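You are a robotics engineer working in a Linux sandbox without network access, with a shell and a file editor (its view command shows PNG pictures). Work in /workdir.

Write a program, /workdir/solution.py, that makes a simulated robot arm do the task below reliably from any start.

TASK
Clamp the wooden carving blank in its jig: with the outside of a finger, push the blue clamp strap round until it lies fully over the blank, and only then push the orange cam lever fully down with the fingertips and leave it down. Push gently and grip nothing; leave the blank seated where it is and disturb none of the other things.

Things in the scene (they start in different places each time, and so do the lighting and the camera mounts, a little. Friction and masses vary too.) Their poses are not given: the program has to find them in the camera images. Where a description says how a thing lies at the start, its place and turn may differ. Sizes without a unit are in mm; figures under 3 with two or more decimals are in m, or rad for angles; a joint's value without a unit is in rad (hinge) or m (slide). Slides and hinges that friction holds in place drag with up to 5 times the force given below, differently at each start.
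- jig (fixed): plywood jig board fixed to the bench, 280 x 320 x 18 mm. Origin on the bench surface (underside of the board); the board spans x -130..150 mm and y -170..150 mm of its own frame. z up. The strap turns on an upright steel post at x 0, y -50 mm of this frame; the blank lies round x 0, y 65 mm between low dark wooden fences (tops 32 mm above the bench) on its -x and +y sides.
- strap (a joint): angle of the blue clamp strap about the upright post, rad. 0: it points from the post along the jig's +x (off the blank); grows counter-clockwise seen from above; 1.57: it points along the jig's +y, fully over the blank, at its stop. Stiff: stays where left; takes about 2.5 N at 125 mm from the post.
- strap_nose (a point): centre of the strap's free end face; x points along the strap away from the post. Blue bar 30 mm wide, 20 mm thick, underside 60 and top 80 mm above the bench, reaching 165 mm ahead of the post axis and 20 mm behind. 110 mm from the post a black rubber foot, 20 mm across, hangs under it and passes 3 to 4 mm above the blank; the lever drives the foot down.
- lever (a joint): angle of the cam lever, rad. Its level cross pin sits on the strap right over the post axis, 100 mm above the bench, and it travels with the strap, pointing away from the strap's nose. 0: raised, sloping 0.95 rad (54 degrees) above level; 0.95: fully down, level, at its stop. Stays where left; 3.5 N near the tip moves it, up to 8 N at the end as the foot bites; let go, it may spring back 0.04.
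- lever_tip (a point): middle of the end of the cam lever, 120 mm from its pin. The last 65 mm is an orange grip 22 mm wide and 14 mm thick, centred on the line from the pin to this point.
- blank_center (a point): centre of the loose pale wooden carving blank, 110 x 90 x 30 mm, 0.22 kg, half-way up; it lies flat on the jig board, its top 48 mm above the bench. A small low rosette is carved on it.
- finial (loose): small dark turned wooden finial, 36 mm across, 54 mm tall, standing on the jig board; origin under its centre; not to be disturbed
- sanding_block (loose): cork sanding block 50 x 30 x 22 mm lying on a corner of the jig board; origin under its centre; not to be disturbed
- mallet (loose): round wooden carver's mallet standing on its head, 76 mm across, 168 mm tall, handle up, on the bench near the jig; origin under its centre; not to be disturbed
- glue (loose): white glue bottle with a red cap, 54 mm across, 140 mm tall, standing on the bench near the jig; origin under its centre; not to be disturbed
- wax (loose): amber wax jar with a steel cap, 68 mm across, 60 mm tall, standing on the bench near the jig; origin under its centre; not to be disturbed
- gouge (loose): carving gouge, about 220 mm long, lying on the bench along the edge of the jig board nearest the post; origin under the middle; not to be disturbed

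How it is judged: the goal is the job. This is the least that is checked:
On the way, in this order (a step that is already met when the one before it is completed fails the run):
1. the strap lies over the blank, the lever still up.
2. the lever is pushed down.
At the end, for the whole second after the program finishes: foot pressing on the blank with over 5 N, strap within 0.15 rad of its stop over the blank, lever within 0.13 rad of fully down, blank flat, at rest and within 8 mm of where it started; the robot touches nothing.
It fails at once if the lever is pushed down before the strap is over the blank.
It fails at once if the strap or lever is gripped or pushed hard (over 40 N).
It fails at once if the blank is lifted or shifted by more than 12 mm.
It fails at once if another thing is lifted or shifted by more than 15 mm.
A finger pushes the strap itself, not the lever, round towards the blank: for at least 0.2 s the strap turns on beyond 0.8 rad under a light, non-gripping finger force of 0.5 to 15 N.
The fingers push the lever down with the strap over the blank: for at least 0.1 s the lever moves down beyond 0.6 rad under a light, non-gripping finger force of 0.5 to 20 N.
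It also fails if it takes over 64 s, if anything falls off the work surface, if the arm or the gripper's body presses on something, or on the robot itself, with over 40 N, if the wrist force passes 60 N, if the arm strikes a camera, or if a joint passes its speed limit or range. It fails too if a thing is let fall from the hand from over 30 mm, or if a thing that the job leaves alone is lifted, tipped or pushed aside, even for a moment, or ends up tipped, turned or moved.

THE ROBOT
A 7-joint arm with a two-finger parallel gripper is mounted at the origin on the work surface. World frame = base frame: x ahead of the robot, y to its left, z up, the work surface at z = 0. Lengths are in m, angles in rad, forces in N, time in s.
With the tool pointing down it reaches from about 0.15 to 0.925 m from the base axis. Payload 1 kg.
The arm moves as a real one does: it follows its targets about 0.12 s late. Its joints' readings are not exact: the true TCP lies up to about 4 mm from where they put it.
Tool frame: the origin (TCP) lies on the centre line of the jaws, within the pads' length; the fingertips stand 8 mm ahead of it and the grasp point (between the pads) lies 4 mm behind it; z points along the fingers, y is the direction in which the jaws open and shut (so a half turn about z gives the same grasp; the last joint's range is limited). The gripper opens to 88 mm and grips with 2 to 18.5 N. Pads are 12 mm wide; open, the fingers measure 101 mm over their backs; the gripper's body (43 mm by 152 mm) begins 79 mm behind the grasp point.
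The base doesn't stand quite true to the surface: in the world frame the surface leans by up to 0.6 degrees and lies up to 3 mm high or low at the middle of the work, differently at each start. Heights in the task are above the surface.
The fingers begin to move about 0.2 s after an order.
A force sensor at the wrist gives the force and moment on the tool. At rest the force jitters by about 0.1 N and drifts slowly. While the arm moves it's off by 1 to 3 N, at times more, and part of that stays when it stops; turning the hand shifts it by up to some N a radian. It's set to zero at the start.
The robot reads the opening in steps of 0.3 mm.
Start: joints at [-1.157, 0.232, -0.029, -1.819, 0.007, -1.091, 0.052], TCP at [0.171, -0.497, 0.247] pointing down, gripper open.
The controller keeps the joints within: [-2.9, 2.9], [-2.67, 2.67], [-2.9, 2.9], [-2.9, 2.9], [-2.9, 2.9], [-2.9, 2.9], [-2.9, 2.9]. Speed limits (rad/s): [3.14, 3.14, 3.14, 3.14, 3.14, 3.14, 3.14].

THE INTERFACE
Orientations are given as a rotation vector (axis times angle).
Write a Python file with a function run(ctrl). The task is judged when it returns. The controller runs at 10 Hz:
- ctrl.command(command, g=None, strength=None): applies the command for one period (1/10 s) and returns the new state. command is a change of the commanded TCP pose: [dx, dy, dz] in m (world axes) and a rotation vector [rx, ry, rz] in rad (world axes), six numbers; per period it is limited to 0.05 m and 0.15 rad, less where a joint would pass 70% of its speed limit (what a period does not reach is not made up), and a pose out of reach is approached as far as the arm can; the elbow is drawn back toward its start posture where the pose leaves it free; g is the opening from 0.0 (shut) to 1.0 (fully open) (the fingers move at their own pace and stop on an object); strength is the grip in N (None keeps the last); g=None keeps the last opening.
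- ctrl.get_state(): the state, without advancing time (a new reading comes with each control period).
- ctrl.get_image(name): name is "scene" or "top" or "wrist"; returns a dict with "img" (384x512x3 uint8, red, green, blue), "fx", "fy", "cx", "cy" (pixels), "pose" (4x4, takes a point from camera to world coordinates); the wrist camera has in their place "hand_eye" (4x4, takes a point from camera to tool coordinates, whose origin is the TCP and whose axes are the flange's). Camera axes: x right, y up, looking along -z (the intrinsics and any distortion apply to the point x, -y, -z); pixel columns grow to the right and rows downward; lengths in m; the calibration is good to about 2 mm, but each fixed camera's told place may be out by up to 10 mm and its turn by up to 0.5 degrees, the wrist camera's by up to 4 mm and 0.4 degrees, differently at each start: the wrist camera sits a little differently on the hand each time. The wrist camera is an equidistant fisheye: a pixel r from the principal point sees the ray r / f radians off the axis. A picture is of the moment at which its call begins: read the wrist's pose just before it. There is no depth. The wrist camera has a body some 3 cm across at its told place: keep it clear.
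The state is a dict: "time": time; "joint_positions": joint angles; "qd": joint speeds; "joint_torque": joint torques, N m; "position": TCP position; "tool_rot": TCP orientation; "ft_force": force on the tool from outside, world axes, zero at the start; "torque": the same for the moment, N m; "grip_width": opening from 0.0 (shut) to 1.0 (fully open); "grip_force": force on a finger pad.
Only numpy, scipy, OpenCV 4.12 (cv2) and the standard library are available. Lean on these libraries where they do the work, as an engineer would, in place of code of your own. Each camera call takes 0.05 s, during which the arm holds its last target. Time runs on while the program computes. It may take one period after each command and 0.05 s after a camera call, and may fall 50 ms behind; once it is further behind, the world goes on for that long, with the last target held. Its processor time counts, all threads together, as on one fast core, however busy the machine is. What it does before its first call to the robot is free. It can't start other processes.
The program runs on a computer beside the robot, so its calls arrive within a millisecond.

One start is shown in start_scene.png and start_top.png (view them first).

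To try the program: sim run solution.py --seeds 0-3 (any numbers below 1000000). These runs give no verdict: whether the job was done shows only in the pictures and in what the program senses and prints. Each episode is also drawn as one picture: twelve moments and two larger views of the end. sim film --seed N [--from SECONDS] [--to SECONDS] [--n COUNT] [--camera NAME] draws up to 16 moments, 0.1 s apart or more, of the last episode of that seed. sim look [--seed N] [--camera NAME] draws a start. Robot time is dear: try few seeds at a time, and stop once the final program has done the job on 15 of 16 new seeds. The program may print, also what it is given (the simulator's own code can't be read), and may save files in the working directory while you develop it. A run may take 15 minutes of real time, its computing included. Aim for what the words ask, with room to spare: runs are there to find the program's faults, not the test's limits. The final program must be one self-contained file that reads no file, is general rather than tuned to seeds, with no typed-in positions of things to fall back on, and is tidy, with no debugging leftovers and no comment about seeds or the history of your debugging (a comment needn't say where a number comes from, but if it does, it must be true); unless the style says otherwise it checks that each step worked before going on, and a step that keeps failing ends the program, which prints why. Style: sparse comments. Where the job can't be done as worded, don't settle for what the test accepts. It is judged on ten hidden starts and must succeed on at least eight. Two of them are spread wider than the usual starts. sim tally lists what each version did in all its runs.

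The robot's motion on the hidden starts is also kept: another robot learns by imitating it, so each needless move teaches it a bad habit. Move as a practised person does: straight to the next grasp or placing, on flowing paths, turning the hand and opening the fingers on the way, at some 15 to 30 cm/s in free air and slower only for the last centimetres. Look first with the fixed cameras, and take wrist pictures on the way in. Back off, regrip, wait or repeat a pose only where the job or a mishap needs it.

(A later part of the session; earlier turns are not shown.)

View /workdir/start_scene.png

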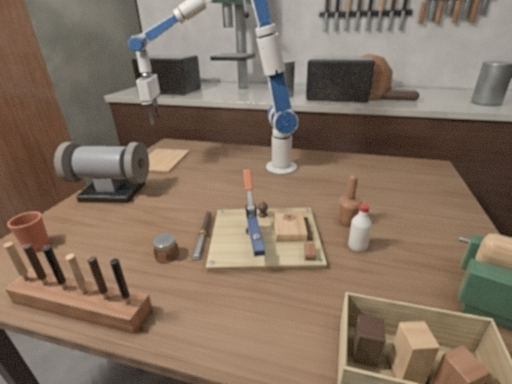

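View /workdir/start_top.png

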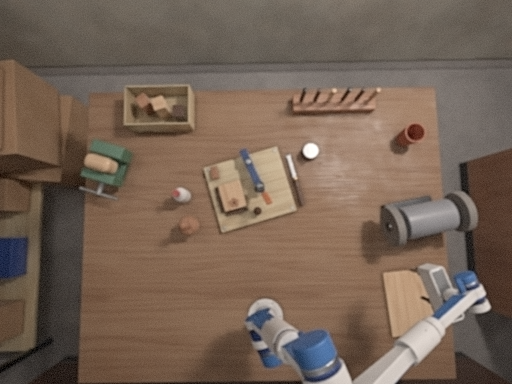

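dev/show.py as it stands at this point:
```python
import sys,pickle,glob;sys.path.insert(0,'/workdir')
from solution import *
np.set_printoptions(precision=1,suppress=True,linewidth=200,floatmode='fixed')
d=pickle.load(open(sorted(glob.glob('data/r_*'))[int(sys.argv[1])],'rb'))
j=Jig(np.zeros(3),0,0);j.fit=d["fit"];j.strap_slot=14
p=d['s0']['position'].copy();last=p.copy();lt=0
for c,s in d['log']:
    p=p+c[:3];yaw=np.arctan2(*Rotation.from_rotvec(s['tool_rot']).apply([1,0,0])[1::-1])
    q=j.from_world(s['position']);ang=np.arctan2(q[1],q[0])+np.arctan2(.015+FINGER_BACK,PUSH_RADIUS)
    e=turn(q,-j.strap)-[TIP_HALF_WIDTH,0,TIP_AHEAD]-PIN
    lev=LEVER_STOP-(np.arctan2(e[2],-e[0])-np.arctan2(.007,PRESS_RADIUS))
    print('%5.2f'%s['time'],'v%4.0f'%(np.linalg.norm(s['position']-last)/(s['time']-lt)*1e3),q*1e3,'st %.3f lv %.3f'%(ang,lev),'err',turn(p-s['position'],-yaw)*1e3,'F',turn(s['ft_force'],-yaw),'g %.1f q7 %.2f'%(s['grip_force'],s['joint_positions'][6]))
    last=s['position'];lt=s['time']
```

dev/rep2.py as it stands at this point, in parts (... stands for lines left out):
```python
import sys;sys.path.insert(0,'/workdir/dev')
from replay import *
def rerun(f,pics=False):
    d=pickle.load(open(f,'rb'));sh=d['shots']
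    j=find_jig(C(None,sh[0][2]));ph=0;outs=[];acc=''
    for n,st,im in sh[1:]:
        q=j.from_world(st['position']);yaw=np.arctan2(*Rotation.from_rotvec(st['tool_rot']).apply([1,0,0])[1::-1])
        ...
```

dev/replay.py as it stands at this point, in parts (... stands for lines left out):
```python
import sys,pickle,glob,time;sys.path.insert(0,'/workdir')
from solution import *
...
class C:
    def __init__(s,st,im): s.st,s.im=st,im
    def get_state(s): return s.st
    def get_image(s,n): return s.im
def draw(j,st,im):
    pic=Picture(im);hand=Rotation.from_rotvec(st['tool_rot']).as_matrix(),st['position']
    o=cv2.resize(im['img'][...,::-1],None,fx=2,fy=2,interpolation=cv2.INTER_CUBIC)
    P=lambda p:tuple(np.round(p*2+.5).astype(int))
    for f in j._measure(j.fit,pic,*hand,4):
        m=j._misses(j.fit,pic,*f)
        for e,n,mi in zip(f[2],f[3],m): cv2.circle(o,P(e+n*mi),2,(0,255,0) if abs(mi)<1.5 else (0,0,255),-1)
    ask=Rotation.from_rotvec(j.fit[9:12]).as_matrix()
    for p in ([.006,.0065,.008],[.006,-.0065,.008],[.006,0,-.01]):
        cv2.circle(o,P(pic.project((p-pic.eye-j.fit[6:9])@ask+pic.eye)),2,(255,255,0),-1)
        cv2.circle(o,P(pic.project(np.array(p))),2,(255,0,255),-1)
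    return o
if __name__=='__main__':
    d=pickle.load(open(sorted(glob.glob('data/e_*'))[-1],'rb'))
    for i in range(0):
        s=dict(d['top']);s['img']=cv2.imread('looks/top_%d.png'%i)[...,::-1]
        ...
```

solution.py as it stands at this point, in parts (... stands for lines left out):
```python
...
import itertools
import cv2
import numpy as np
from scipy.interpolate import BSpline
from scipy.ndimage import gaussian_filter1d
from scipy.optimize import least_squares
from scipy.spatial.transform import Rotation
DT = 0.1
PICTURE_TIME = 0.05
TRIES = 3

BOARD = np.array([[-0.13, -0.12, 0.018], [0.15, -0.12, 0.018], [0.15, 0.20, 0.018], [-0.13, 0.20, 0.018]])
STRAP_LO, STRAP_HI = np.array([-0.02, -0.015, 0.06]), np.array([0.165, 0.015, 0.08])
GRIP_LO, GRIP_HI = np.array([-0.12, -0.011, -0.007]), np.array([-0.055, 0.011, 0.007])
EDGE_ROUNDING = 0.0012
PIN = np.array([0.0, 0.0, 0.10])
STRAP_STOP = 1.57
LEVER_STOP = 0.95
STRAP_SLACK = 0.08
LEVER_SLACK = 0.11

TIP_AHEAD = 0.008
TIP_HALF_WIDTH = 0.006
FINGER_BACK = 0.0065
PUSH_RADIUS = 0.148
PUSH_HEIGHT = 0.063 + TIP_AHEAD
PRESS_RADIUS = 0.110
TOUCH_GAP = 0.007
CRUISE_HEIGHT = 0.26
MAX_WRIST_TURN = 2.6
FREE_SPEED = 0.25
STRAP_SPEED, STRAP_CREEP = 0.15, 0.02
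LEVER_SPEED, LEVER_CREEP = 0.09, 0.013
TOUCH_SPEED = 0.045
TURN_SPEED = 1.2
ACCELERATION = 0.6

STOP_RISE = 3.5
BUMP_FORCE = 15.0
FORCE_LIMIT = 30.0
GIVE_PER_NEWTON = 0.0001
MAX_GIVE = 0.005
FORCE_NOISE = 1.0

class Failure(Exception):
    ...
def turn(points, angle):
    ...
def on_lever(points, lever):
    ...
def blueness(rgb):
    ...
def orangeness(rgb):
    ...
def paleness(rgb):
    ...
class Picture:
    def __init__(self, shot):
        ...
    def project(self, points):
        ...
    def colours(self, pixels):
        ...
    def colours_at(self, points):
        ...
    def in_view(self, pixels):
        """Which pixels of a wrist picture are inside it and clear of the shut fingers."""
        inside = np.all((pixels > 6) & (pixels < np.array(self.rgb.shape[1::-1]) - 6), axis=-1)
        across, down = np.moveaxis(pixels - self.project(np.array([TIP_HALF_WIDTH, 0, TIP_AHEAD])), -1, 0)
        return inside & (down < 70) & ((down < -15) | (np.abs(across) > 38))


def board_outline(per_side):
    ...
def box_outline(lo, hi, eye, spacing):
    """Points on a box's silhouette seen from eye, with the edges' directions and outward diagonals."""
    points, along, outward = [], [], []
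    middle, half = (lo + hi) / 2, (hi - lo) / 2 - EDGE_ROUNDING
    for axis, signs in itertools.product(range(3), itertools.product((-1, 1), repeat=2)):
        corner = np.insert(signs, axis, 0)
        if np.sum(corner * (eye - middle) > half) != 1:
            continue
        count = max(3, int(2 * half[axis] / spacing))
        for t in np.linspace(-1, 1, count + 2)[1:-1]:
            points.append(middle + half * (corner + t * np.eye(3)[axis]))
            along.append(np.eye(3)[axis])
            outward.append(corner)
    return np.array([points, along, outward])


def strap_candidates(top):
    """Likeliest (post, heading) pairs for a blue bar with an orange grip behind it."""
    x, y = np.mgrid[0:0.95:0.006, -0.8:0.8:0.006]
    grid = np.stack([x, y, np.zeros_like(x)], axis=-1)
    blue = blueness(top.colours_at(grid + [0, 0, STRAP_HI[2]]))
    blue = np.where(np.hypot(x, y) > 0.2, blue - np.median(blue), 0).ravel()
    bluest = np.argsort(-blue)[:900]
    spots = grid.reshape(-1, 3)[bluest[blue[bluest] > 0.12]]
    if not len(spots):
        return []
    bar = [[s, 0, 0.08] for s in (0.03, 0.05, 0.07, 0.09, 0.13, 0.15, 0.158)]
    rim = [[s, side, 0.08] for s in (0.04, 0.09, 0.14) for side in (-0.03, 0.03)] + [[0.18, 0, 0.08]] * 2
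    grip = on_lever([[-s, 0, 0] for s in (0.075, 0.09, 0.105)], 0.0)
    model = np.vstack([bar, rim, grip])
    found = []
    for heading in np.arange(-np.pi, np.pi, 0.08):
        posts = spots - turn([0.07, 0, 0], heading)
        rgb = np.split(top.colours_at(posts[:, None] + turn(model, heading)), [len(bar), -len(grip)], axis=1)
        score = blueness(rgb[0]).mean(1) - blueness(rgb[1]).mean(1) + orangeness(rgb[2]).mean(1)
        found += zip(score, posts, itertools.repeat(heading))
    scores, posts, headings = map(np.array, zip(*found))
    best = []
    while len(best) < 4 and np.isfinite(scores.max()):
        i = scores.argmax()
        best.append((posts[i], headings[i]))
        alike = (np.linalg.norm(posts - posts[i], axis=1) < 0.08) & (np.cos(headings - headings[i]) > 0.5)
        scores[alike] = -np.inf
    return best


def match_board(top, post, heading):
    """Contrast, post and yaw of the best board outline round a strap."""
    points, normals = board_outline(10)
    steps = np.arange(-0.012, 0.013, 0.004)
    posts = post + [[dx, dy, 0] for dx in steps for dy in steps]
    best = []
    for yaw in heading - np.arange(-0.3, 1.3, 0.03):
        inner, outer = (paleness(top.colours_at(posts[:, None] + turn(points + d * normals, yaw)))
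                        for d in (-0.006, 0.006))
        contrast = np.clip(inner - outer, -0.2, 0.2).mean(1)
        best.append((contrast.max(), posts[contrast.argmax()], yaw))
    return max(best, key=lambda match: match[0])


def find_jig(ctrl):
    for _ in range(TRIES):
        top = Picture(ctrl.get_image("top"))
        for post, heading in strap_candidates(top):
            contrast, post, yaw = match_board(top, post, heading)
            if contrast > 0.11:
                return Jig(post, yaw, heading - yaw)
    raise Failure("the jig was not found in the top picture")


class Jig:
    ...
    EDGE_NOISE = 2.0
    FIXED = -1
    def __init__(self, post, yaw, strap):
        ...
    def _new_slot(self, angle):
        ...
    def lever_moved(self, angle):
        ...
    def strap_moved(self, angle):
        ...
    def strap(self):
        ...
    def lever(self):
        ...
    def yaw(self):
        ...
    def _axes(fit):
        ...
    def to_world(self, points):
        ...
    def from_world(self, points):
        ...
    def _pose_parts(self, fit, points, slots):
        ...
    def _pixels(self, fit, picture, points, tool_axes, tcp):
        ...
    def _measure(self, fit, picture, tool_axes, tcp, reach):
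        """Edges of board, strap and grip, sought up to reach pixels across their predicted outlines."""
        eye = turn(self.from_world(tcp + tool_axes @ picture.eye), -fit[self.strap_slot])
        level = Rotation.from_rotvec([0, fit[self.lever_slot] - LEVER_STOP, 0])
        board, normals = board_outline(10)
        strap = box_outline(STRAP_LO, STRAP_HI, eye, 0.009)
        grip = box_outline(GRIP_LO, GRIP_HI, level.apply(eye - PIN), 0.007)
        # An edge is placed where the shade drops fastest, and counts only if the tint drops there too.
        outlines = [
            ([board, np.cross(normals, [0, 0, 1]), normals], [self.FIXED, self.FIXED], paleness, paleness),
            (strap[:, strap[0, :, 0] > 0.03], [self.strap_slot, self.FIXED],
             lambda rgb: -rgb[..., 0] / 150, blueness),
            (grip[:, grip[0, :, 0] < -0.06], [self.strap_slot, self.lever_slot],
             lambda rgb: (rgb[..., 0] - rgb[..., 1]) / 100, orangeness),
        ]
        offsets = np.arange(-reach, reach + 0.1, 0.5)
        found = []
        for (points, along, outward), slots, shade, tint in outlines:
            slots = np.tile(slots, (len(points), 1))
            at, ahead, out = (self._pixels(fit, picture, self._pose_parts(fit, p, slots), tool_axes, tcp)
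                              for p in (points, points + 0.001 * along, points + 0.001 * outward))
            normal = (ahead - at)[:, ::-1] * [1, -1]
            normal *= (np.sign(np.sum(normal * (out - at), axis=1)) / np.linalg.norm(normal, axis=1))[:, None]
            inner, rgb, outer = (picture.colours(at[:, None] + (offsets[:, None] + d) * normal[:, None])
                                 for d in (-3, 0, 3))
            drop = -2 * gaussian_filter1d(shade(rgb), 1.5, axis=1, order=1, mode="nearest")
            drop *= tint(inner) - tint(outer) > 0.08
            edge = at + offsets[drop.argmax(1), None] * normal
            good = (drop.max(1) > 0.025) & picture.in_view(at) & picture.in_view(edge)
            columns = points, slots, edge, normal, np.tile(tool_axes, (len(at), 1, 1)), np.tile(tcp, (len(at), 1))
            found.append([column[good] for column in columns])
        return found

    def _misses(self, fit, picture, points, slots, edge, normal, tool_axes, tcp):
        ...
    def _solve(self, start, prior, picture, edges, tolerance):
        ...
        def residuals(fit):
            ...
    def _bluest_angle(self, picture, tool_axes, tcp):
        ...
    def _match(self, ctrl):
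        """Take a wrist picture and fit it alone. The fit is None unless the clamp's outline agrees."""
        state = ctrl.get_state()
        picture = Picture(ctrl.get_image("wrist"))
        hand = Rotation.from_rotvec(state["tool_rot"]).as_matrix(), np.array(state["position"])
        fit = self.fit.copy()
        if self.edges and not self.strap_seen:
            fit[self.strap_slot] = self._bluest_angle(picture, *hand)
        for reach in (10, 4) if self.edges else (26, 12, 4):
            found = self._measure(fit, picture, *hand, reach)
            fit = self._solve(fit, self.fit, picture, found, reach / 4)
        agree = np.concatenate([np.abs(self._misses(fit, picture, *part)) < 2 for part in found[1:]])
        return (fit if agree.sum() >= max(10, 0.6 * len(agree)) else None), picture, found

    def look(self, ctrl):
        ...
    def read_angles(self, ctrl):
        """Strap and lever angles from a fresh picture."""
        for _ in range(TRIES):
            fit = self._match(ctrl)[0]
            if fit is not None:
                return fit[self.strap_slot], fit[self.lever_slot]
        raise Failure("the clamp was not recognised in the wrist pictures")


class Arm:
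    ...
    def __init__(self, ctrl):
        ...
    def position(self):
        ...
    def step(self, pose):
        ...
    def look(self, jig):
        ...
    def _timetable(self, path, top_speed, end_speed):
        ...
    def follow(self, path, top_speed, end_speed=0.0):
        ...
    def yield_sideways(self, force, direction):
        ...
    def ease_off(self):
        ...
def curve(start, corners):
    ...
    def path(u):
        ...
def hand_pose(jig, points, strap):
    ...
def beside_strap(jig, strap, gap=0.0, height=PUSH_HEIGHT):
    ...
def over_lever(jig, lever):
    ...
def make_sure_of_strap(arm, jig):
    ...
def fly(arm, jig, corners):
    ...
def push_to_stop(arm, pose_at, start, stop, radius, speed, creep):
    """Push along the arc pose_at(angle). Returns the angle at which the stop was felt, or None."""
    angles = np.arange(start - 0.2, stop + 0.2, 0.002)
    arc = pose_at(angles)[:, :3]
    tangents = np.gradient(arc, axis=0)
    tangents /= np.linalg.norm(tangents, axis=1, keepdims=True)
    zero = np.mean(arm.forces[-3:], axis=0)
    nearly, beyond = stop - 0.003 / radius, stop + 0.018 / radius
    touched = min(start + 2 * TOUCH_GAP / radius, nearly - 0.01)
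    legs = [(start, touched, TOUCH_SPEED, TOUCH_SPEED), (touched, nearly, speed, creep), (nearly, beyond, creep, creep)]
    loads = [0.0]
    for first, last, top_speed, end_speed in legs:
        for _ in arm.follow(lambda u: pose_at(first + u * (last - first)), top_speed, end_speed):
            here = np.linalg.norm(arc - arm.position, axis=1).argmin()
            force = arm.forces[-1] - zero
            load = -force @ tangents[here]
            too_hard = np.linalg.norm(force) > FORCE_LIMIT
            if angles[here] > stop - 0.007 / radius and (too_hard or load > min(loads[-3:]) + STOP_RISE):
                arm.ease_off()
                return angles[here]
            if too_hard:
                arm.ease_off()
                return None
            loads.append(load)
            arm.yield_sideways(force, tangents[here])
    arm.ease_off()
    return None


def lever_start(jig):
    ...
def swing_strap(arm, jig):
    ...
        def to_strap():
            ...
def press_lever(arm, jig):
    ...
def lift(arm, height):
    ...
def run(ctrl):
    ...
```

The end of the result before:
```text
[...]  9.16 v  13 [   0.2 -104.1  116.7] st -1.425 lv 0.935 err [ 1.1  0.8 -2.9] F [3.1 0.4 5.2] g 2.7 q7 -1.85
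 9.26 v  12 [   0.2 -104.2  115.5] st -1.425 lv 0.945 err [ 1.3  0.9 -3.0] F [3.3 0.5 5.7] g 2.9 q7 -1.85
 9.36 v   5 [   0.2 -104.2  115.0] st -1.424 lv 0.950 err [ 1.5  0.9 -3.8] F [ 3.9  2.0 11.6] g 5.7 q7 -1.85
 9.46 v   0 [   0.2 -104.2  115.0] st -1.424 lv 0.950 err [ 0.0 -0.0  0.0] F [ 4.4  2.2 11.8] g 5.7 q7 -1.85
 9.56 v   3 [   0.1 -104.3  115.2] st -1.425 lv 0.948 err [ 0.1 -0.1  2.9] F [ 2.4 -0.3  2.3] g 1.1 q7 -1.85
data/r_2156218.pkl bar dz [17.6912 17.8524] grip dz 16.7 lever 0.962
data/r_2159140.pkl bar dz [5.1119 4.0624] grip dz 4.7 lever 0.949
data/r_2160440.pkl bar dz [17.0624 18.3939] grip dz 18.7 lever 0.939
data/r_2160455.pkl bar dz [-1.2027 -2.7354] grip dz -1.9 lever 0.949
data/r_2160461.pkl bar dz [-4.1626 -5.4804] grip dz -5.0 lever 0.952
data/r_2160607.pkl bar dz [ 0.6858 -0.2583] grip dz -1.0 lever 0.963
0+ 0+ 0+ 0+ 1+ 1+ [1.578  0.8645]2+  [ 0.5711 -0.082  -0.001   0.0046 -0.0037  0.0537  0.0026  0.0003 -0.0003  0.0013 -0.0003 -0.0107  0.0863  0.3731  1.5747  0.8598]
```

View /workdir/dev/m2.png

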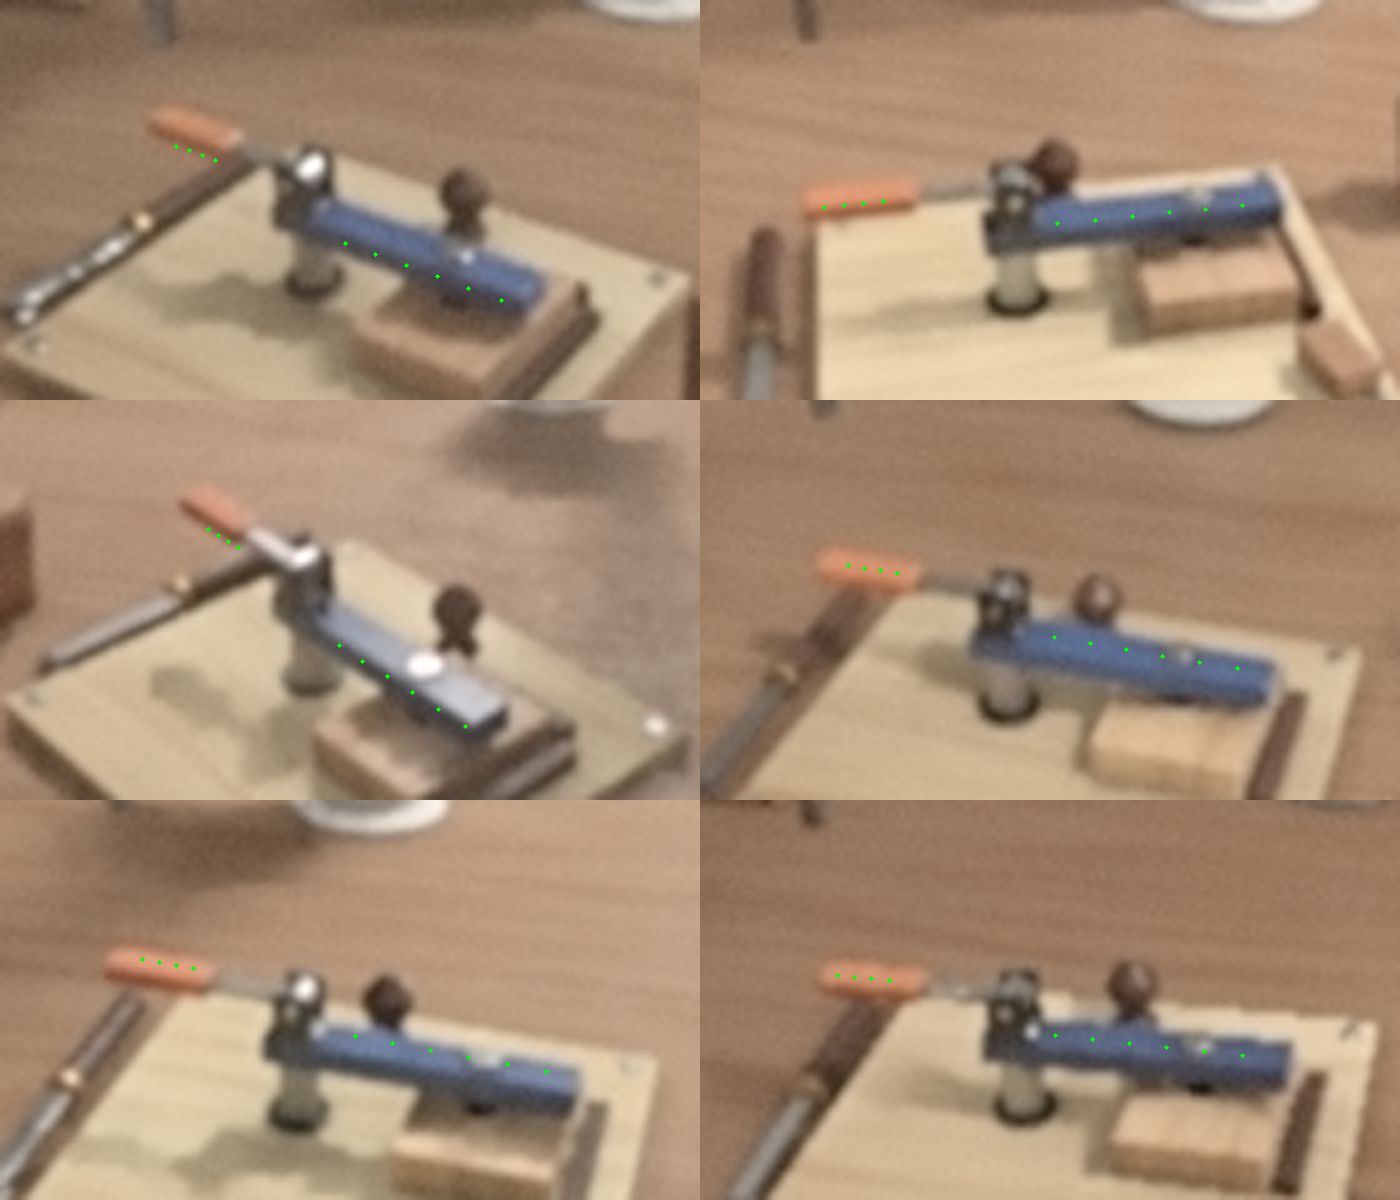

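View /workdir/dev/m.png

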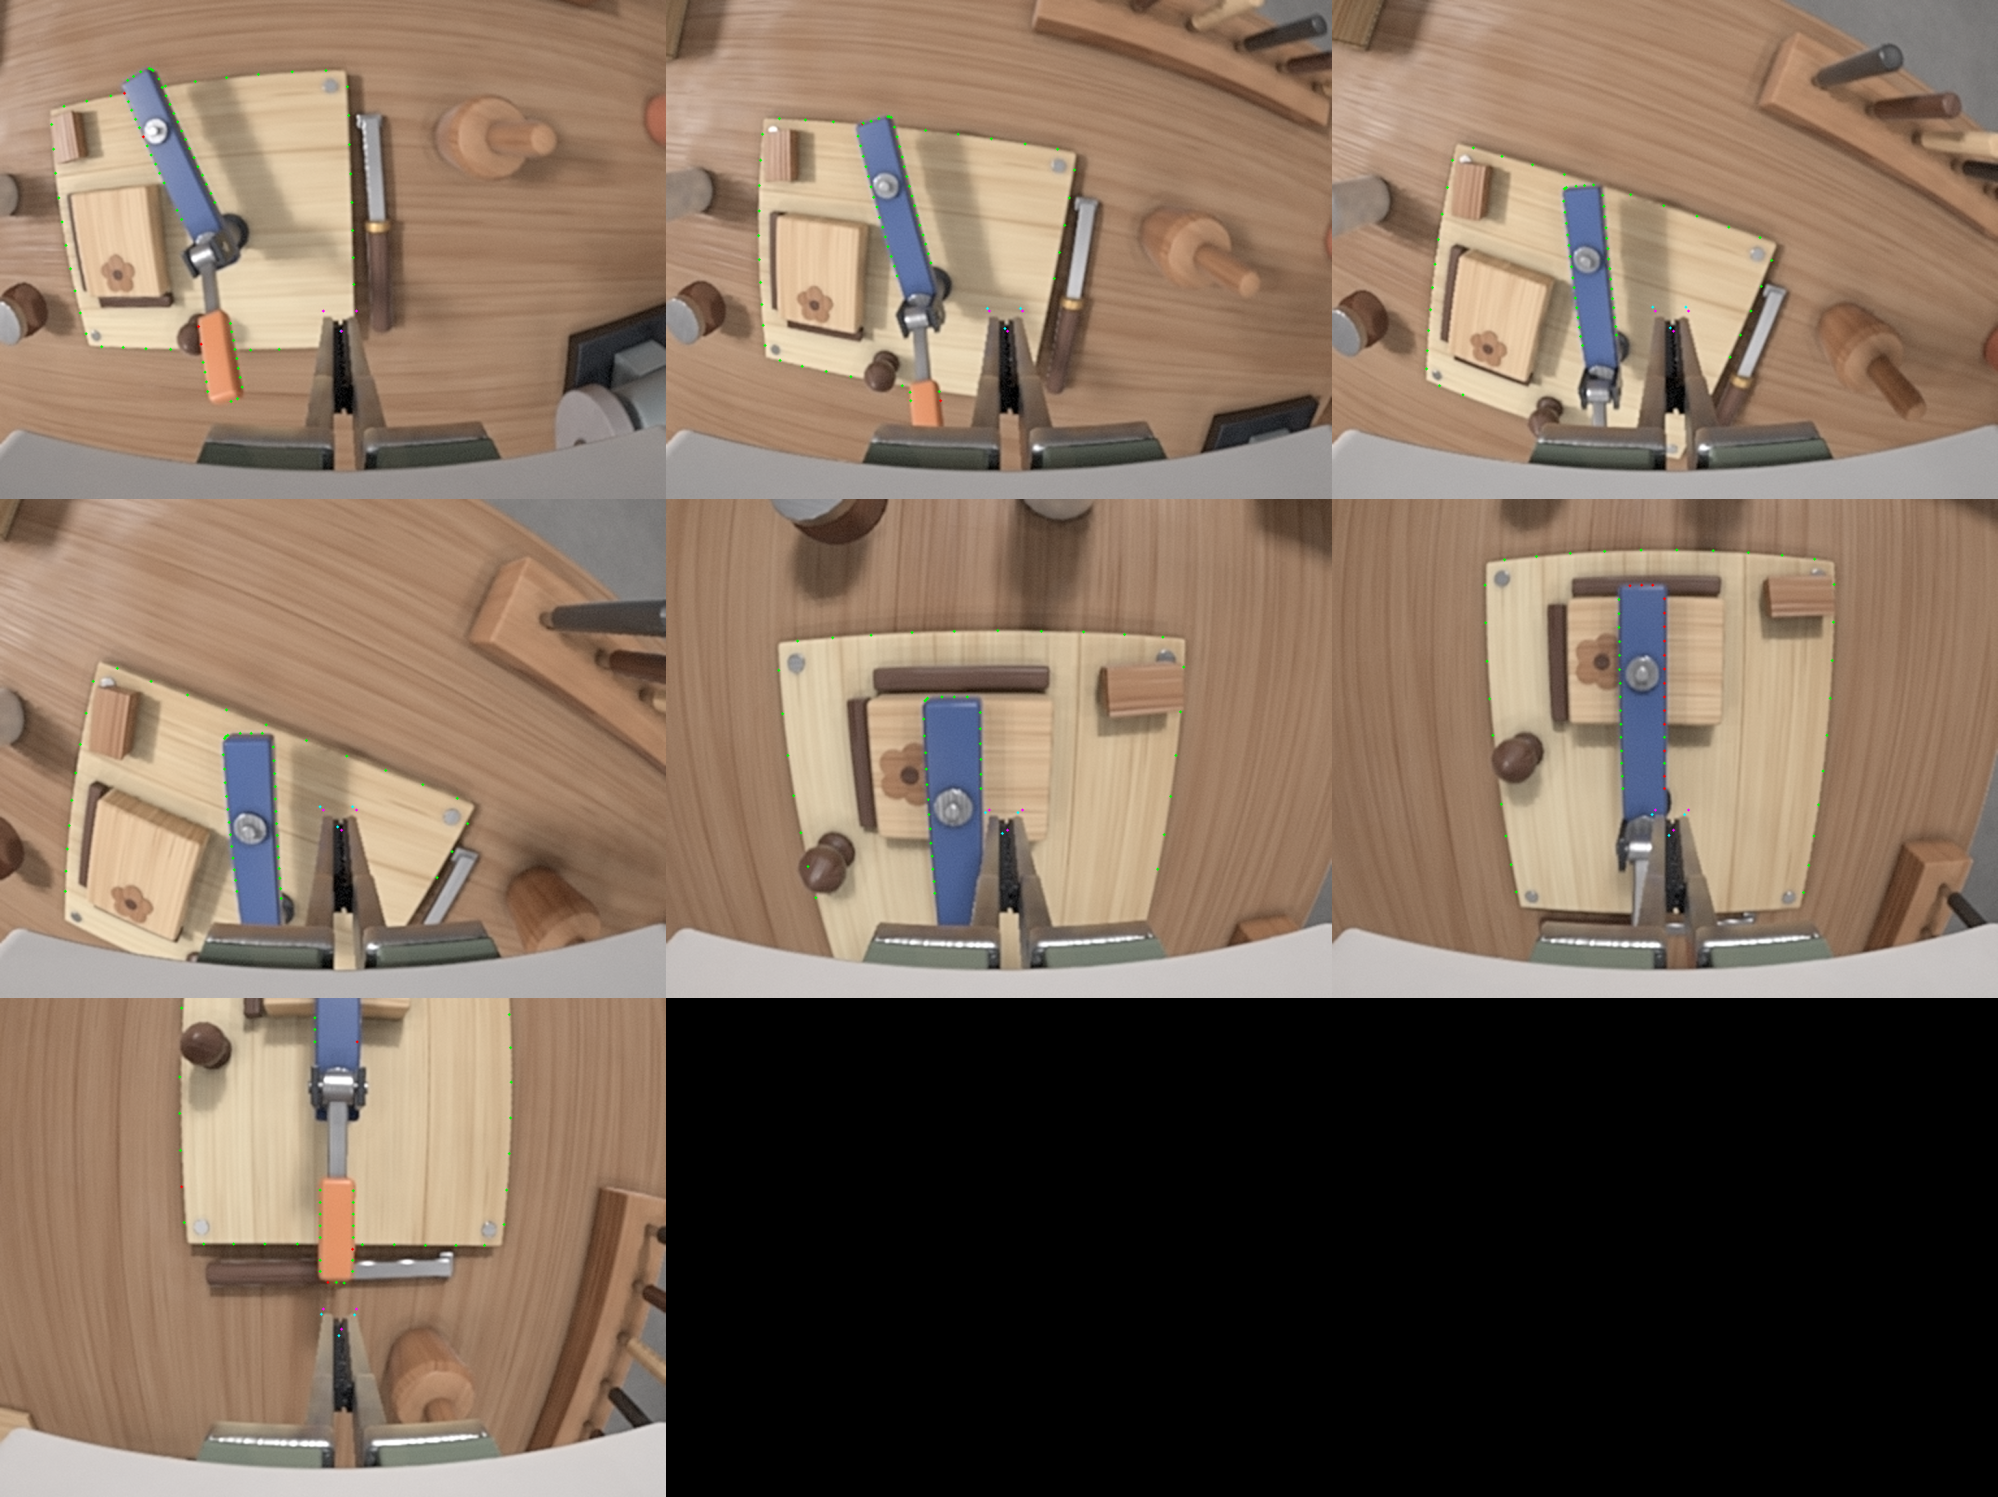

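```bash
cd /workdir; python3 dev/rep2.py -4; python3 dev/show.py -4 | sed -n 15,80p
```

View /workdir/dev/m.png

```bash
cd /workdir; for s in $(seq 20 99); do f=$(sim look --seed $s --camera top | sed 's/picture: //'); mv $f looks/top_$s.png; done; cat > dev/stills.py <<'E'
import sys;sys.path.insert(0,'/workdir/dev')
from replay import *
d=pickle.load(open(sorted(glob.glob('data/e_*'))[-1],'rb'))
R=[]
for i in range(100):
    s=dict(d['top']);s['img']=cv2.imread('looks/top_%d.png'%i)[...,::-1]
    p=Picture(s);c=strap_candidates(p);m=[match_board(p,*k) for k in c];sc=np.array([k[0] for k in m]);b=sc.argmax()
    R.append([sc[b],np.sort(sc)[-2],b,*m[b][1][:2],m[b][2],c[b][1]-m[b][2]])
    if b or sc[b]<.17: print(i,R[-1])
R=np.array(R);print(R.min(0));print(R.max(0));print(R.argmin(0),R.argmax(0))
for f in sorted(glob.glob('data/g_*'))+sorted(glob.glob('data/e_*')):
    d=pickle.load(open(f,'rb'))
    for n in('top','scene'):
        p=Picture(d[n]);print(n,[(round(float(m[0]),3),m[1][:2],round(m[2],2),round(k[1],2)) for k in strap_candidates(p) for m in [match_board(p,*k)]][:2])
E
python3 dev/stills.py
```

```text
0- 0+ 0+ 1+ 1+ [1.5662 0.9082]2+  [ 0.5195 -0.05   -0.0003 -0.0024  0.0037 -0.5743 -0.0004  0.001  -0.0001  0.     -0.0007 -0.0077 -0.      0.3428  1.5729  0.8976]
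 1.64 v 248 [  48.8 -288.3  257.3] st -1.259 lv 0.544 err [ 5.8 27.5 -0.4] F [ 0.5 -0.6  0.4] g 0.0 q7 0.18
 1.74 v 249 [  57.1 -264.9  258.1] st -1.214 lv 0.508 err [ 7.0 27.3 -0.5] F [ 0.6 -0.2 -0.8] g 0.0 q7 0.19
 1.84 v 248 [  65.4 -241.5  258.9] st -1.162 lv 0.466 err [ 8.2 27.0 -0.6] F [1.2 0.7 0.3] g 0.0 q7 0.19
 1.94 v 249 [  73.8 -218.1  259.7] st -1.100 lv 0.419 err [ 9.4 26.7 -0.6] F [ 0.9 -0.7  0.8] g 0.0 q7 0.20
 2.04 v 249 [  82.1 -194.6  260.4] st -1.027 lv 0.365 err [10.6 26.4 -0.7] F [ 0.6 -0.2  0.6] g 0.0 q7 0.21
 2.14 v 249 [  90.4 -171.2  261.1] st -0.941 lv 0.302 err [11.7 25.9 -0.9] F [-0.8  1.3  0.2] g 0.0 q7 0.21
 2.24 v 249 [  98.8 -147.8  261.6] st -0.837 lv 0.230 err [12.8 25.4 -1.1] F [ 0.3 -0.5  0.0] g 0.0 q7 0.21
 2.39 v 208 [ 109.5 -118.5  261.8] st -0.680 lv 0.124 err [17.1 31.2 -2.7] F [ 0.4 -0.9 -0.6] g 0.0 q7 0.21
 2.49 v 286 [120.2 -92.0 260.4] st -0.509 lv 0.016 err [15.7 28.1 -7.3] F [ 0.8 -0.8  0.4] g 0.0 q7 0.21
 2.59 v 282 [128.9 -65.7 254.8] st -0.327 lv -0.101 err [ 13.4  21.3 -12.6] F [ 0.3 -0.5 -0.0] g 0.0 q7 0.21
 2.74 v 200 [137.8 -40.6 241.2] st -0.142 lv -0.218 err [ 16.0  19.6 -22.0] F [-0.1 -0.1  0.8] g 0.0 q7 0.21
 2.84 v 262 [146.5 -22.8 224.1] st -0.010 lv -0.311 err [ 11.1  14.0 -26.1] F [1.4 1.1 0.2] g 0.0 q7 0.21
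 2.94 v 274 [151.6  -7.2 202.0] st 0.096 lv -0.412 err [  5.8   5.5 -28.1] F [0.3 2.4 0.3] g 0.0 q7 0.21
 3.09 v 208 [155.9   2.1 172.5] st 0.158 lv -0.489 err [ -0.6   1.7 -38.3] F [ 0.5 -0.4 -0.2] g 0.0 q7 0.22
 3.19 v 292 [156.4   5.2 143.5] st 0.177 lv -0.520 err [ -1.6   2.9 -35.7] F [2.1 0.2 0.3] g 0.0 q7 0.22
 3.29 v 292 [154.4   8.3 114.6] st 0.198 lv -0.823 err [ -0.4   4.3 -27.1] F [1.3 0.2 0.1] g 0.0 q7 0.23
 3.39 v 219 [152.7  12.8  93.2] st 0.228 lv 2.990 err [ -0.1   5.7 -18.0] F [ 1.6  0.3 -0.1] g 0.0 q7 0.24
 3.49 v 146 [150.9  18.2  79.7] st 0.264 lv 2.978 err [-0.0  6.6 -8.0] F [ 0.5  0.3 -0.5] g 0.0 q7 0.25
 3.59 v  80 [149.1  23.7  74.2] st 0.302 lv 3.057 err [ 0.3  5.4 -2.5] F [ 1.0  0.4 -0.0] g 0.0 q7 0.25
 3.69 v  52 [147.0  28.3  72.7] st 0.334 lv 3.139 err [ 1.2  5.2 -1.0] F [ 0.5 -0.2 -0.1] g 0.0 q7 0.25
 3.79 v   6 [147.0  28.9  72.7] st 0.339 lv 3.151 err [ 1.6  9.3 -1.0] F [-1.6 -4.8  1.5] g 2.5 q7 0.23
 3.89 v  13 [146.8  30.2  72.7] st 0.347 lv 3.176 err [ 2.2 15.6 -0.9] F [-2.5 -6.9  1.7] g 3.3 q7 0.21
 3.99 v  47 [145.9  34.8  72.7] st 0.378 lv 3.261 err [ 2.9 24.3 -0.8] F [-1.7 -8.0  0.8] g 3.4 q7 0.18
 4.09 v 107 [143.0  45.1  72.7] st 0.450 lv 3.416 err [ 3.3 28.7 -0.8] F [-0.0 -7.2 -1.4] g 3.4 q7 0.13
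 4.19 v 148 [137.8  59.0  72.8] st 0.549 lv 3.565 err [ 3.4 29.0 -0.9] F [-0.4 -8.5 -3.2] g 3.3 q7 0.06
 4.29 v 152 [131.1  72.7  72.6] st 0.650 lv 3.664 err [ 3.6 28.9 -0.9] F [-1.4 -7.1  0.2] g 3.4 q7 -0.00
 4.39 v 150 [123.1  85.3  72.6] st 0.750 lv 3.733 err [ 3.8 28.9 -0.9] F [-1.2 -7.3  0.7] g 3.4 q7 -0.07
 4.49 v 153 [113.8  97.4  72.6] st 0.852 lv 3.784 err [ 3.9 28.7 -0.9] F [-0.5 -7.0 -0.3] g 3.4 q7 -0.14
 4.59 v 154 [103.1 108.6  72.6] st 0.956 lv 3.822 err [ 4.1 28.3 -1.0] F [ 0.8 -7.0 -0.9] g 3.4 q7 -0.21
 4.69 v 156 [ 91.3 118.7  72.6] st 1.060 lv 3.850 err [ 4.2 27.7 -1.0] F [ 1.1 -8.3 -0.9] g 3.4 q7 -0.28
 4.79 v 156 [ 78.5 127.6  72.6] st 1.164 lv 3.871 err [ 4.3 27.1 -1.0] F [ 0.4 -8.7 -0.0] g 3.4 q7 -0.35
 4.89 v 156 [ 64.8 135.1  72.5] st 1.268 lv 3.887 err [ 4.3 26.4 -1.0] F [ 2.1 -7.6 -1.5] g 3.4 q7 -0.43
 4.99 v 151 [ 50.9 141.0  72.5] st 1.369 lv 3.898 err [ 4.3 22.2 -1.1] F [ 0.8 -7.6 -2.3] g 3.3 q7 -0.50
 5.09 v 118 [ 39.6 144.6  72.5] st 1.448 lv 3.904 err [ 3.9 15.4 -1.3] F [ 1.2 -6.4 -2.1] g 3.2 q7 -0.55
 5.19 v  72 [ 32.7 146.4  72.5] st 1.495 lv 3.907 err [ 3.4 10.1 -1.4] F [-2.0 -6.6 -0.7] g 3.1 q7 -0.59
 5.29 v  28 [ 29.9 147.0  72.5] st 1.514 lv 3.908 err [ 3.2  9.1 -1.4] F [-1.6 -7.2 -0.5] g 3.2 q7 -0.61
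 5.39 v  19 [ 28.1 147.4  72.5] st 1.527 lv 3.909 err [ 3.2  9.2 -1.4] F [-1.8 -6.9 -0.7] g 3.2 q7 -0.63
 5.49 v  19 [ 26.2 147.8  72.5] st 1.540 lv 3.909 err [ 3.1  9.2 -1.4] F [-1.4 -7.5 -1.1] g 3.2 q7 -0.65
 5.59 v  20 [ 24.3 148.1  72.5] st 1.553 lv 3.910 err [ 3.1  9.1 -1.5] F [-1.0 -7.4 -0.9] g 3.2 q7 -0.66
 5.69 v  20 [ 22.3 148.5  72.5] st 1.566 lv 3.911 err [ 3.1  9.1 -1.5] F [-1.5 -7.6 -0.9] g 3.2 q7 -0.68
 5.79 v  12 [ 21.1 148.7  72.5] st 1.574 lv 3.911 err [ 3.1  9.7 -1.5] F [-1.4 -9.7 -2.9] g 4.4 q7 -0.69
 5.89 v   1 [ 21.1 148.8  72.6] st 1.574 lv 3.912 err [ 3.4 11.6 -1.8] F [ -0.7 -12.8  -6.0] g 5.8 q7 -0.71
 5.99 v   1 [ 21.2 148.8  72.7] st 1.574 lv 3.913 err [-0.0  0.1 -0.1] F [  1.4 -11.7  -9.3] g 5.0 q7 -0.73
 6.09 v  10 [ 21.4 148.6  73.7] st 1.572 lv 3.919 err [ 0.1 -1.1  1.7] F [ 0.9 -2.0 -1.0] g 0.4 q7 -0.74
 6.19 v  22 [ 21.6 148.8  75.8] st 1.571 lv 3.933 err [-1.7 -3.4  8.2] F [ 0.9 -0.5 -0.3] g 0.0 q7 -0.74
 6.29 v  75 [ 23.4 147.1  82.9] st 1.558 lv 3.979 err [-4.9 -3.5 15.4] F [ 0.6 -0.3 -0.2] g 0.0 q7 -0.74
 6.39 v 150 [ 25.7 142.6  97.1] st 1.537 lv 4.075 err [-8.9 -1.7 20.9] F [ 0.7 -1.8 -0.3] g 0.0 q7 -0.74
 6.49 v 207 [ 26.2 135.4 116.4] st 1.524 lv -2.063 err [-13.1  -0.2  24.0] F [ 1.2 -0.8 -0.3] g 0.0 q7 -0.75
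 6.59 v 244 [ 26.1 124.9 138.4] st 1.509 lv -1.878 err [-17.5   1.7  22.3] F [ 0.6 -0.1 -0.7] g 0.0 q7 -0.77
 6.74 v 211 [ 24.7 107.2 164.5] st 1.489 lv -1.618 err [-28.2   5.4  18.8] F [ 2.0 -0.2 -0.5] g 0.0 q7 -0.81
 6.84 v 275 [ 20.5  85.4 180.7] st 1.480 lv -1.386 err [-27.7   5.6  13.2] F [ 1.5 -1.0 -0.2] g 0.0 q7 -0.85
 6.94 v 267 [ 16.5  62.5 194.0] st 1.457 lv -1.138 err [-27.1   6.5   7.5] F [ 2.1 -1.0  1.2] g 0.0 q7 -0.88
 7.09 v 205 [ 10.6  34.0 204.1] st 1.412 lv -0.841 err [-36.1   7.3   5.0] F [ 1.4 -1.1 -0.7] g 0.0 q7 -0.94
 7.19 v 286 [  5.7   6.2 209.0] st 0.973 lv -0.559 err [-29.8   4.8   0.5] F [ 0.2 -1.5 -0.3] g 0.0 q7 -0.99
 7.29 v 247 [  2.6 -18.2 211.1] st -1.287 lv -0.326 err [-20.1   2.4  -3.7] F [ 0.8 -1.5  0.7] g 0.0 q7 -1.03
 7.39 v 161 [  1.2 -34.2 209.8] st -1.392 lv -0.181 err [-12.0   1.1  -4.7] F [ 0.3 -1.1  0.1] g 0.0 q7 -1.06
 7.49 v  98 [  0.7 -43.6 207.1] st -1.410 lv -0.093 err [-6.7  0.6 -4.3] F [ 0.4 -0.7  0.4] g 0.0 q7 -1.08
 7.59 v  58 [  0.6 -48.9 204.6] st -1.415 lv -0.040 err [-5.3  0.5 -4.3] F [ 0.4 -0.7  0.4] g 0.0 q7 -1.09
 7.69 v  47 [  0.6 -53.1 202.5] st -1.416 lv 0.002 err [-5.0  0.5 -4.8] F [ 1.1 -1.0  0.4] g 0.0 q7 -1.10
 7.79 v  48 [  0.7 -57.0 199.6] st -1.414 lv 0.045 err [-7.1  0.6 -6.6] F [ 2.2 -0.6  2.9] g 1.2 q7 -1.11
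 7.89 v  68 [  0.8 -62.4 195.4] st -1.413 lv 0.106 err [-8.6  0.7 -8.5] F [ 2.3 -0.1  3.2] g 1.3 q7 -1.13
 7.99 v  96 [  0.9 -69.6 189.1] st -1.414 lv 0.193 err [-7.8  0.8 -8.8] F [2.3 0.4 2.4] g 1.2 q7 -1.14
 8.09 v  97 [  0.9 -76.2 182.1] st -1.415 lv 0.280 err [-6.9  0.9 -9.0] F [ 1.3 -0.9  1.6] g 1.2 q7 -1.15
 8.19 v  94 [  0.9 -82.1 174.8] st -1.416 lv 0.365 err [-6.1  0.8 -9.3] F [ 1.5 -1.5  1.8] g 1.1 q7 -1.17
 8.29 v  92 [  0.9 -87.2 167.2] st -1.416 lv 0.448 err [-5.5  0.9 -9.8] F [ 2.8 -1.4  1.9] g 1.1 q7 -1.18
 8.39 v  91 [  0.9 -91.6 159.2] st -1.416 lv 0.531 err [ -4.9   0.9 -10.2] F [ 2.9 -0.8  1.2] g 1.1 q7 -1.19
```

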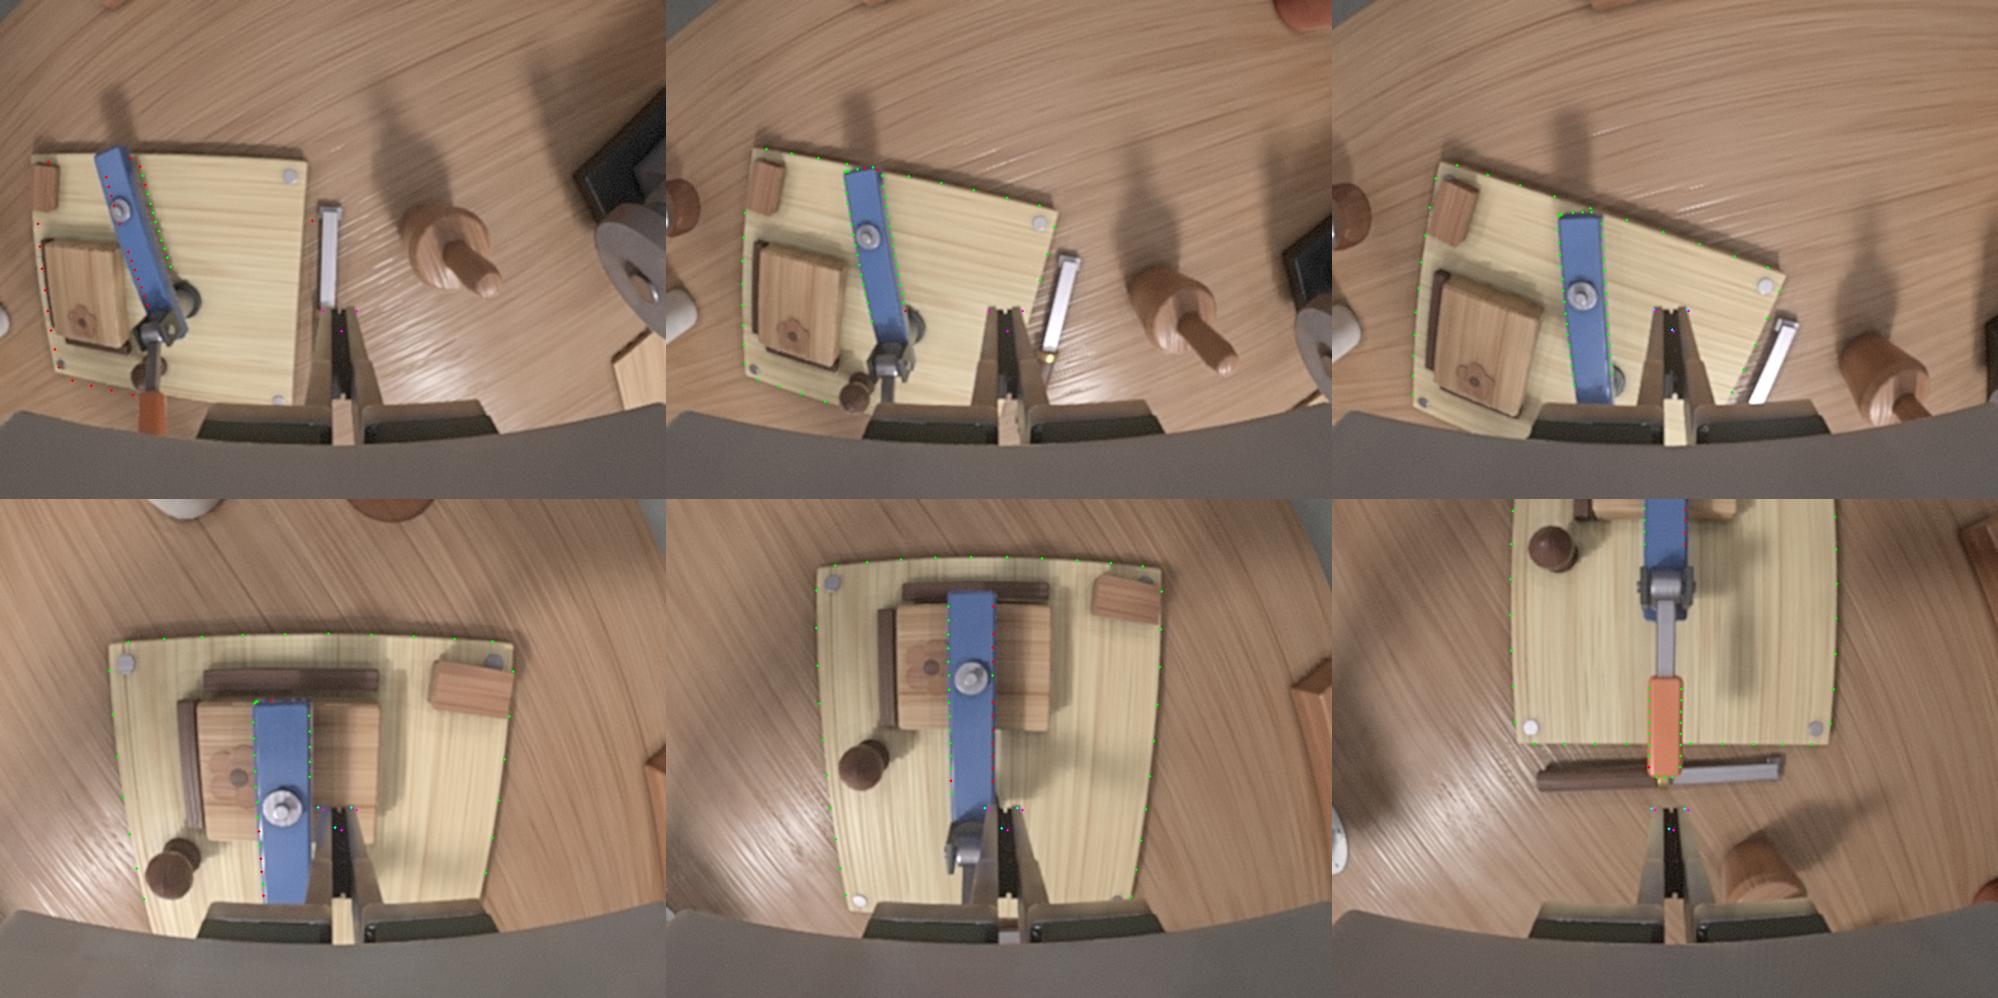

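```text
15 [np.float32(0.16840962), np.float32(0.071069986), np.int64(0), np.float64(0.5246694111131769), np.float64(-0.02165761070898611), np.float64(-0.011592653589789781), np.float64(0.14999999999999958)]
21 [np.float32(0.18459637), np.float32(0.06576449), np.int64(1), np.float64(0.5381293147025629), np.float64(-0.035355008122959), np.float64(-0.7215926535897901), np.float64(0.2999999999999994)]
30 [np.float32(0.18672009), np.float32(0.067376554), np.int64(1), np.float64(0.5123609267648378), np.float64(-0.09890074095783805), np.float64(-0.28159265358978997), np.float64(0.17999999999999955)]
41 [np.float32(0.19312085), np.float32(0.055181682), np.int64(1), np.float64(0.544624859425188), np.float64(-0.046463242400826985), np.float64(0.36840734641021133), np.float64(0.5699999999999992)]
47 [np.float32(0.19091871), np.float32(0.044831447), np.int64(1), np.float64(0.5389638031749863), np.float64(0.03541832615898775), np.float64(0.13840734641021096), np.float64(0.47999999999999926)]
48 [np.float32(0.19273314), np.float32(0.06438048), np.int64(1), np.float64(0.5291509880876195), np.float64(-0.08935826124740387), np.float64(-0.33159265358979007), np.float64(0.14999999999999958)]
52 [np.float32(0.19279504), np.float32(0.053306967), np.int64(1), np.float64(0.534016317860095), np.float64(-0.04248863169917352), np.float64(-0.23159265358978992), np.float64(0.20999999999999958)]
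54 [np.float32(0.19324096), np.float32(0.061554782), np.int64(1), np.float64(0.5176629357029313), np.float64(0.08283274437288318), np.float64(0.06840734641021029), np.float64(0.14999999999999958)]
61 [np.float32(0.19381242), np.float32(0.058460988), np.int64(1), np.float64(0.5016629357029314), np.float64(0.11283274437288321), np.float64(0.09840734641021026), np.float64(0.11999999999999961)]
63 [np.float32(0.18662933), np.float32(0.04117127), np.int64(1), np.float64(0.5352269108566098), np.float64(0.12702356896936015), np.float64(0.0984073464102107), np.float64(0.3599999999999994)]
69 [np.float32(0.1915339), np.float32(0.071482085), np.int64(1), np.float64(0.5370935842967633), np.float64(-0.10857988186909001), np.float64(-0.0015926535897894945), np.float64(0.29999999999999943)]
70 [np.float32(0.19632927), np.float32(0.06016485), np.int64(1), np.float64(0.5716629357029314), np.float64(-0.08716725562711686), np.float64(0.12840734641021023), np.float64(0.08999999999999964)]
71 [np.float32(0.18768553), np.float32(0.05102552), np.int64(1), np.float64(0.49722691085660986), np.float64(0.03902356896936007), np.float64(0.3084073464102105), np.float64(0.14999999999999958)]
75 [np.float32(0.19202058), np.float32(0.050445594), np.int64(1), np.float64(0.5029522056259115), np.float64(-0.21986086709811367), np.float64(-0.07159265358978933), np.float64(0.44999999999999934)]
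76 [np.float32(0.19069748), np.float32(0.054199386), np.int64(1), np.float64(0.5710935842967634), np.float64(-0.028579881869089958), np.float64(0.028407346410210532), np.float64(0.2699999999999994)]
85 [np.float32(0.1865097), np.float32(0.05884077), np.int64(1), np.float64(0.462016317860095), np.float64(-0.09048863169917357), np.float64(-0.2015926535897899), np.float64(0.17999999999999955)]
89 [np.float32(0.17817762), np.float32(0.05912096), np.int64(1), np.float64(0.5130935842967634), np.float64(0.08342011813091003), np.float64(0.08840734641021036), np.float64(0.20999999999999958)]
[ 0.1684  0.0292  0.      0.4444 -0.2279 -0.7216  0.03  ]
[0.1989 0.088  1.     0.5851 0.1468 0.6784 0.57  ]
[15 87  0 29 25 21 29] [46 49 21 33 95 84 41]
top [(0.195, array([0.497 , 0.0601]), np.float64(-0.1), np.float64(0.38)), (0.032, array([ 0.1182, -0.7658]), np.float64(1.74), np.float64(2.22))]
scene [(0.176, array([0.519 , 0.0481]), np.float64(-0.1), np.float64(0.38)), (0.045, array([0.574, 0.324]), np.float64(-3.23), np.float64(-3.14))]
top [(0.195, array([ 0.5287, -0.1097]), np.float64(-0.28), np.float64(0.14)), (0.036, array([ 0.1246, -0.7563]), np.float64(1.64), np.float64(2.3))]
scene [(0.169, array([ 0.5027, -0.1137]), np.float64(-0.28), np.float64(0.14)), (0.057, array([ 0.6678, -0.0864]), np.float64(-3.48), np.float64(-3.06))]
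top [(0.195, array([ 0.5287, -0.1097]), np.float64(-0.28), np.float64(0.14)), (0.03, array([ 0.1202, -0.7638]), np.float64(1.47), np.float64(2.22))]
scene [(0.169, array([ 0.5027, -0.1137]), np.float64(-0.28), np.float64(0.14)), (0.059, array([ 0.6678, -0.0864]), np.float64(-3.48), np.float64(-3.06))]
```

```bash
cd /workdir; python3 - <<'E'
s=open('solution.py').read()
def rep(a,b):
    global s
    assert s.count(a)==1,(a,s.count(a))
    s=s.replace(a,b)
rep("(hi - lo) / 2 - EDGE_ROUNDING","(hi - lo) / 2")
rep("box_outline(STRAP_LO, STRAP_HI,","box_outline(STRAP_LO + STRAP_ROUNDING, STRAP_HI - STRAP_ROUNDING,")
rep("EDGE_ROUNDING = 0.0012","STRAP_ROUNDING = 0.001")
rep("(down < 70)","(down < 62)")
rep('''        for reach in (10, 4) if self.edges else (26, 12, 4):
''','''        if not self.edges:
            fit = self._solve(fit, self.fit, picture, self._measure(fit, picture, *hand, 28)[1:], 7.0)
        for reach in (10, 4):
''')
rep('''    for _ in range(TRIES):
        top = Picture(ctrl.get_image("top"))
        for post, heading in strap_candidates(top):
            contrast, post, yaw = match_board(top, post, heading)
            if contrast > 0.11:''','''    for camera in ("top", "scene", "top"):
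        picture = Picture(ctrl.get_image(camera))
        for post, heading in strap_candidates(picture):
            contrast, post, yaw = match_board(picture, post, heading)
            if contrast > 0.12:''')
rep("not found in the top picture","not found by the fixed cameras")
s=s.replace("(top)","(picture)").replace("(top, post","(picture, post").replace("top.colours_at","picture.colours_at")
rep("STOP_RISE = 3.5","STOP_RISE = 3.0\nCAM_STIFFNESS = 400.0")
rep("stop - 0.003 / radius","stop - 0.005 / radius")
rep("    loads = [0.0]\n","    excesses = []\n")
rep('''            load = -force @ tangents[here]
''','''            # Taking off the cam's gentle rise leaves a figure that climbs only against a hard stop.
            excesses.append(-force @ tangents[here] - CAM_STIFFNESS * radius * angles[here])
''')
rep("if angles[here] > stop - 0.007 / radius and (too_hard or load > min(loads[-3:]) + STOP_RISE):","if angles[here] > stop - 0.009 / radius and (too_hard or excesses[-1] > min(excesses[-5:]) + STOP_RISE):")
rep("            loads.append(load)\n","")
open('solution.py','w').write(s)
E
cat > dev/all.py <<'E'
import sys;sys.path.insert(0,'/workdir/dev')
from rep2 import *
rng=np.random.default_rng(1)
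for f in sorted(glob.glob('data/r_*')):
    j,acc,_=rerun(f);d=pickle.load(open(f,'rb'));ok=[]
    for k in range(16):
        q=Jig(j.fit[:3]*[1,1,0]+np.r_[rng.uniform(-.02,.02,2),0],j.yaw+rng.uniform(-.03,.03),j.fit[13]+rng.uniform(-.07,.07))
        q.look(C(*d['shots'][1][1:]));a=q.strap_seen;q.look(C(*d['shots'][2][1:]))
        e=np.linalg.norm(q.to_world(turn([.148,0,.07],q.strap))-j.to_world(turn([.148,0,.07],j.fit[13])))
        ok.append((a,q.strap_seen,e))
    ok=np.array(ok);print(f,acc,j.fit[[2,12,14]],ok[:,:2].mean(0),'max err %.1f mm'%(ok[:,2].max()*1e3))
E
python3 dev/all.py
```

```text
data/r_2156218.pkl 0+ 0+ 0+ 0+ 1+ 1+ 1+  [0.0025 0.1113 1.5696] [1. 1.] max err 1.7 mm
data/r_2159140.pkl 0+ 0+ 0+ 0+ 1+ 1+ [1.5732 0.984 ]2+ [1.574  0.9799]2+ [1.5714 0.9822]2+  [-0.0004  0.0313  1.5719] [1. 1.] max err 2.1 mm
data/r_2160440.pkl 0+ 0+ 0+ 1+ 1+ [1.5652 0.9817]2+  [-0.0003 -0.      1.5722] [0.75 1.  ] max err 2.6 mm
data/r_2160455.pkl 0+ 0+ 0+ 0+ 1+ 1+ [1.5728 0.9874]2+  [-0.0003  0.0622  1.5754] [1. 1.] max err 2.5 mm
data/r_2160461.pkl 0+ 0+ 0+ 0+ 1+ 1+ [1.5612 0.9732]2+  [0.0001 0.1419 1.57  ] [1. 1.] max err 40.6 mm
data/r_2160607.pkl 0+ 0+ 0+ 0+ 1+ 1+ [1.5708 0.9573]2+  [-0.0012  0.0445  1.5747] [1. 1.] max err 3.3 mm
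```

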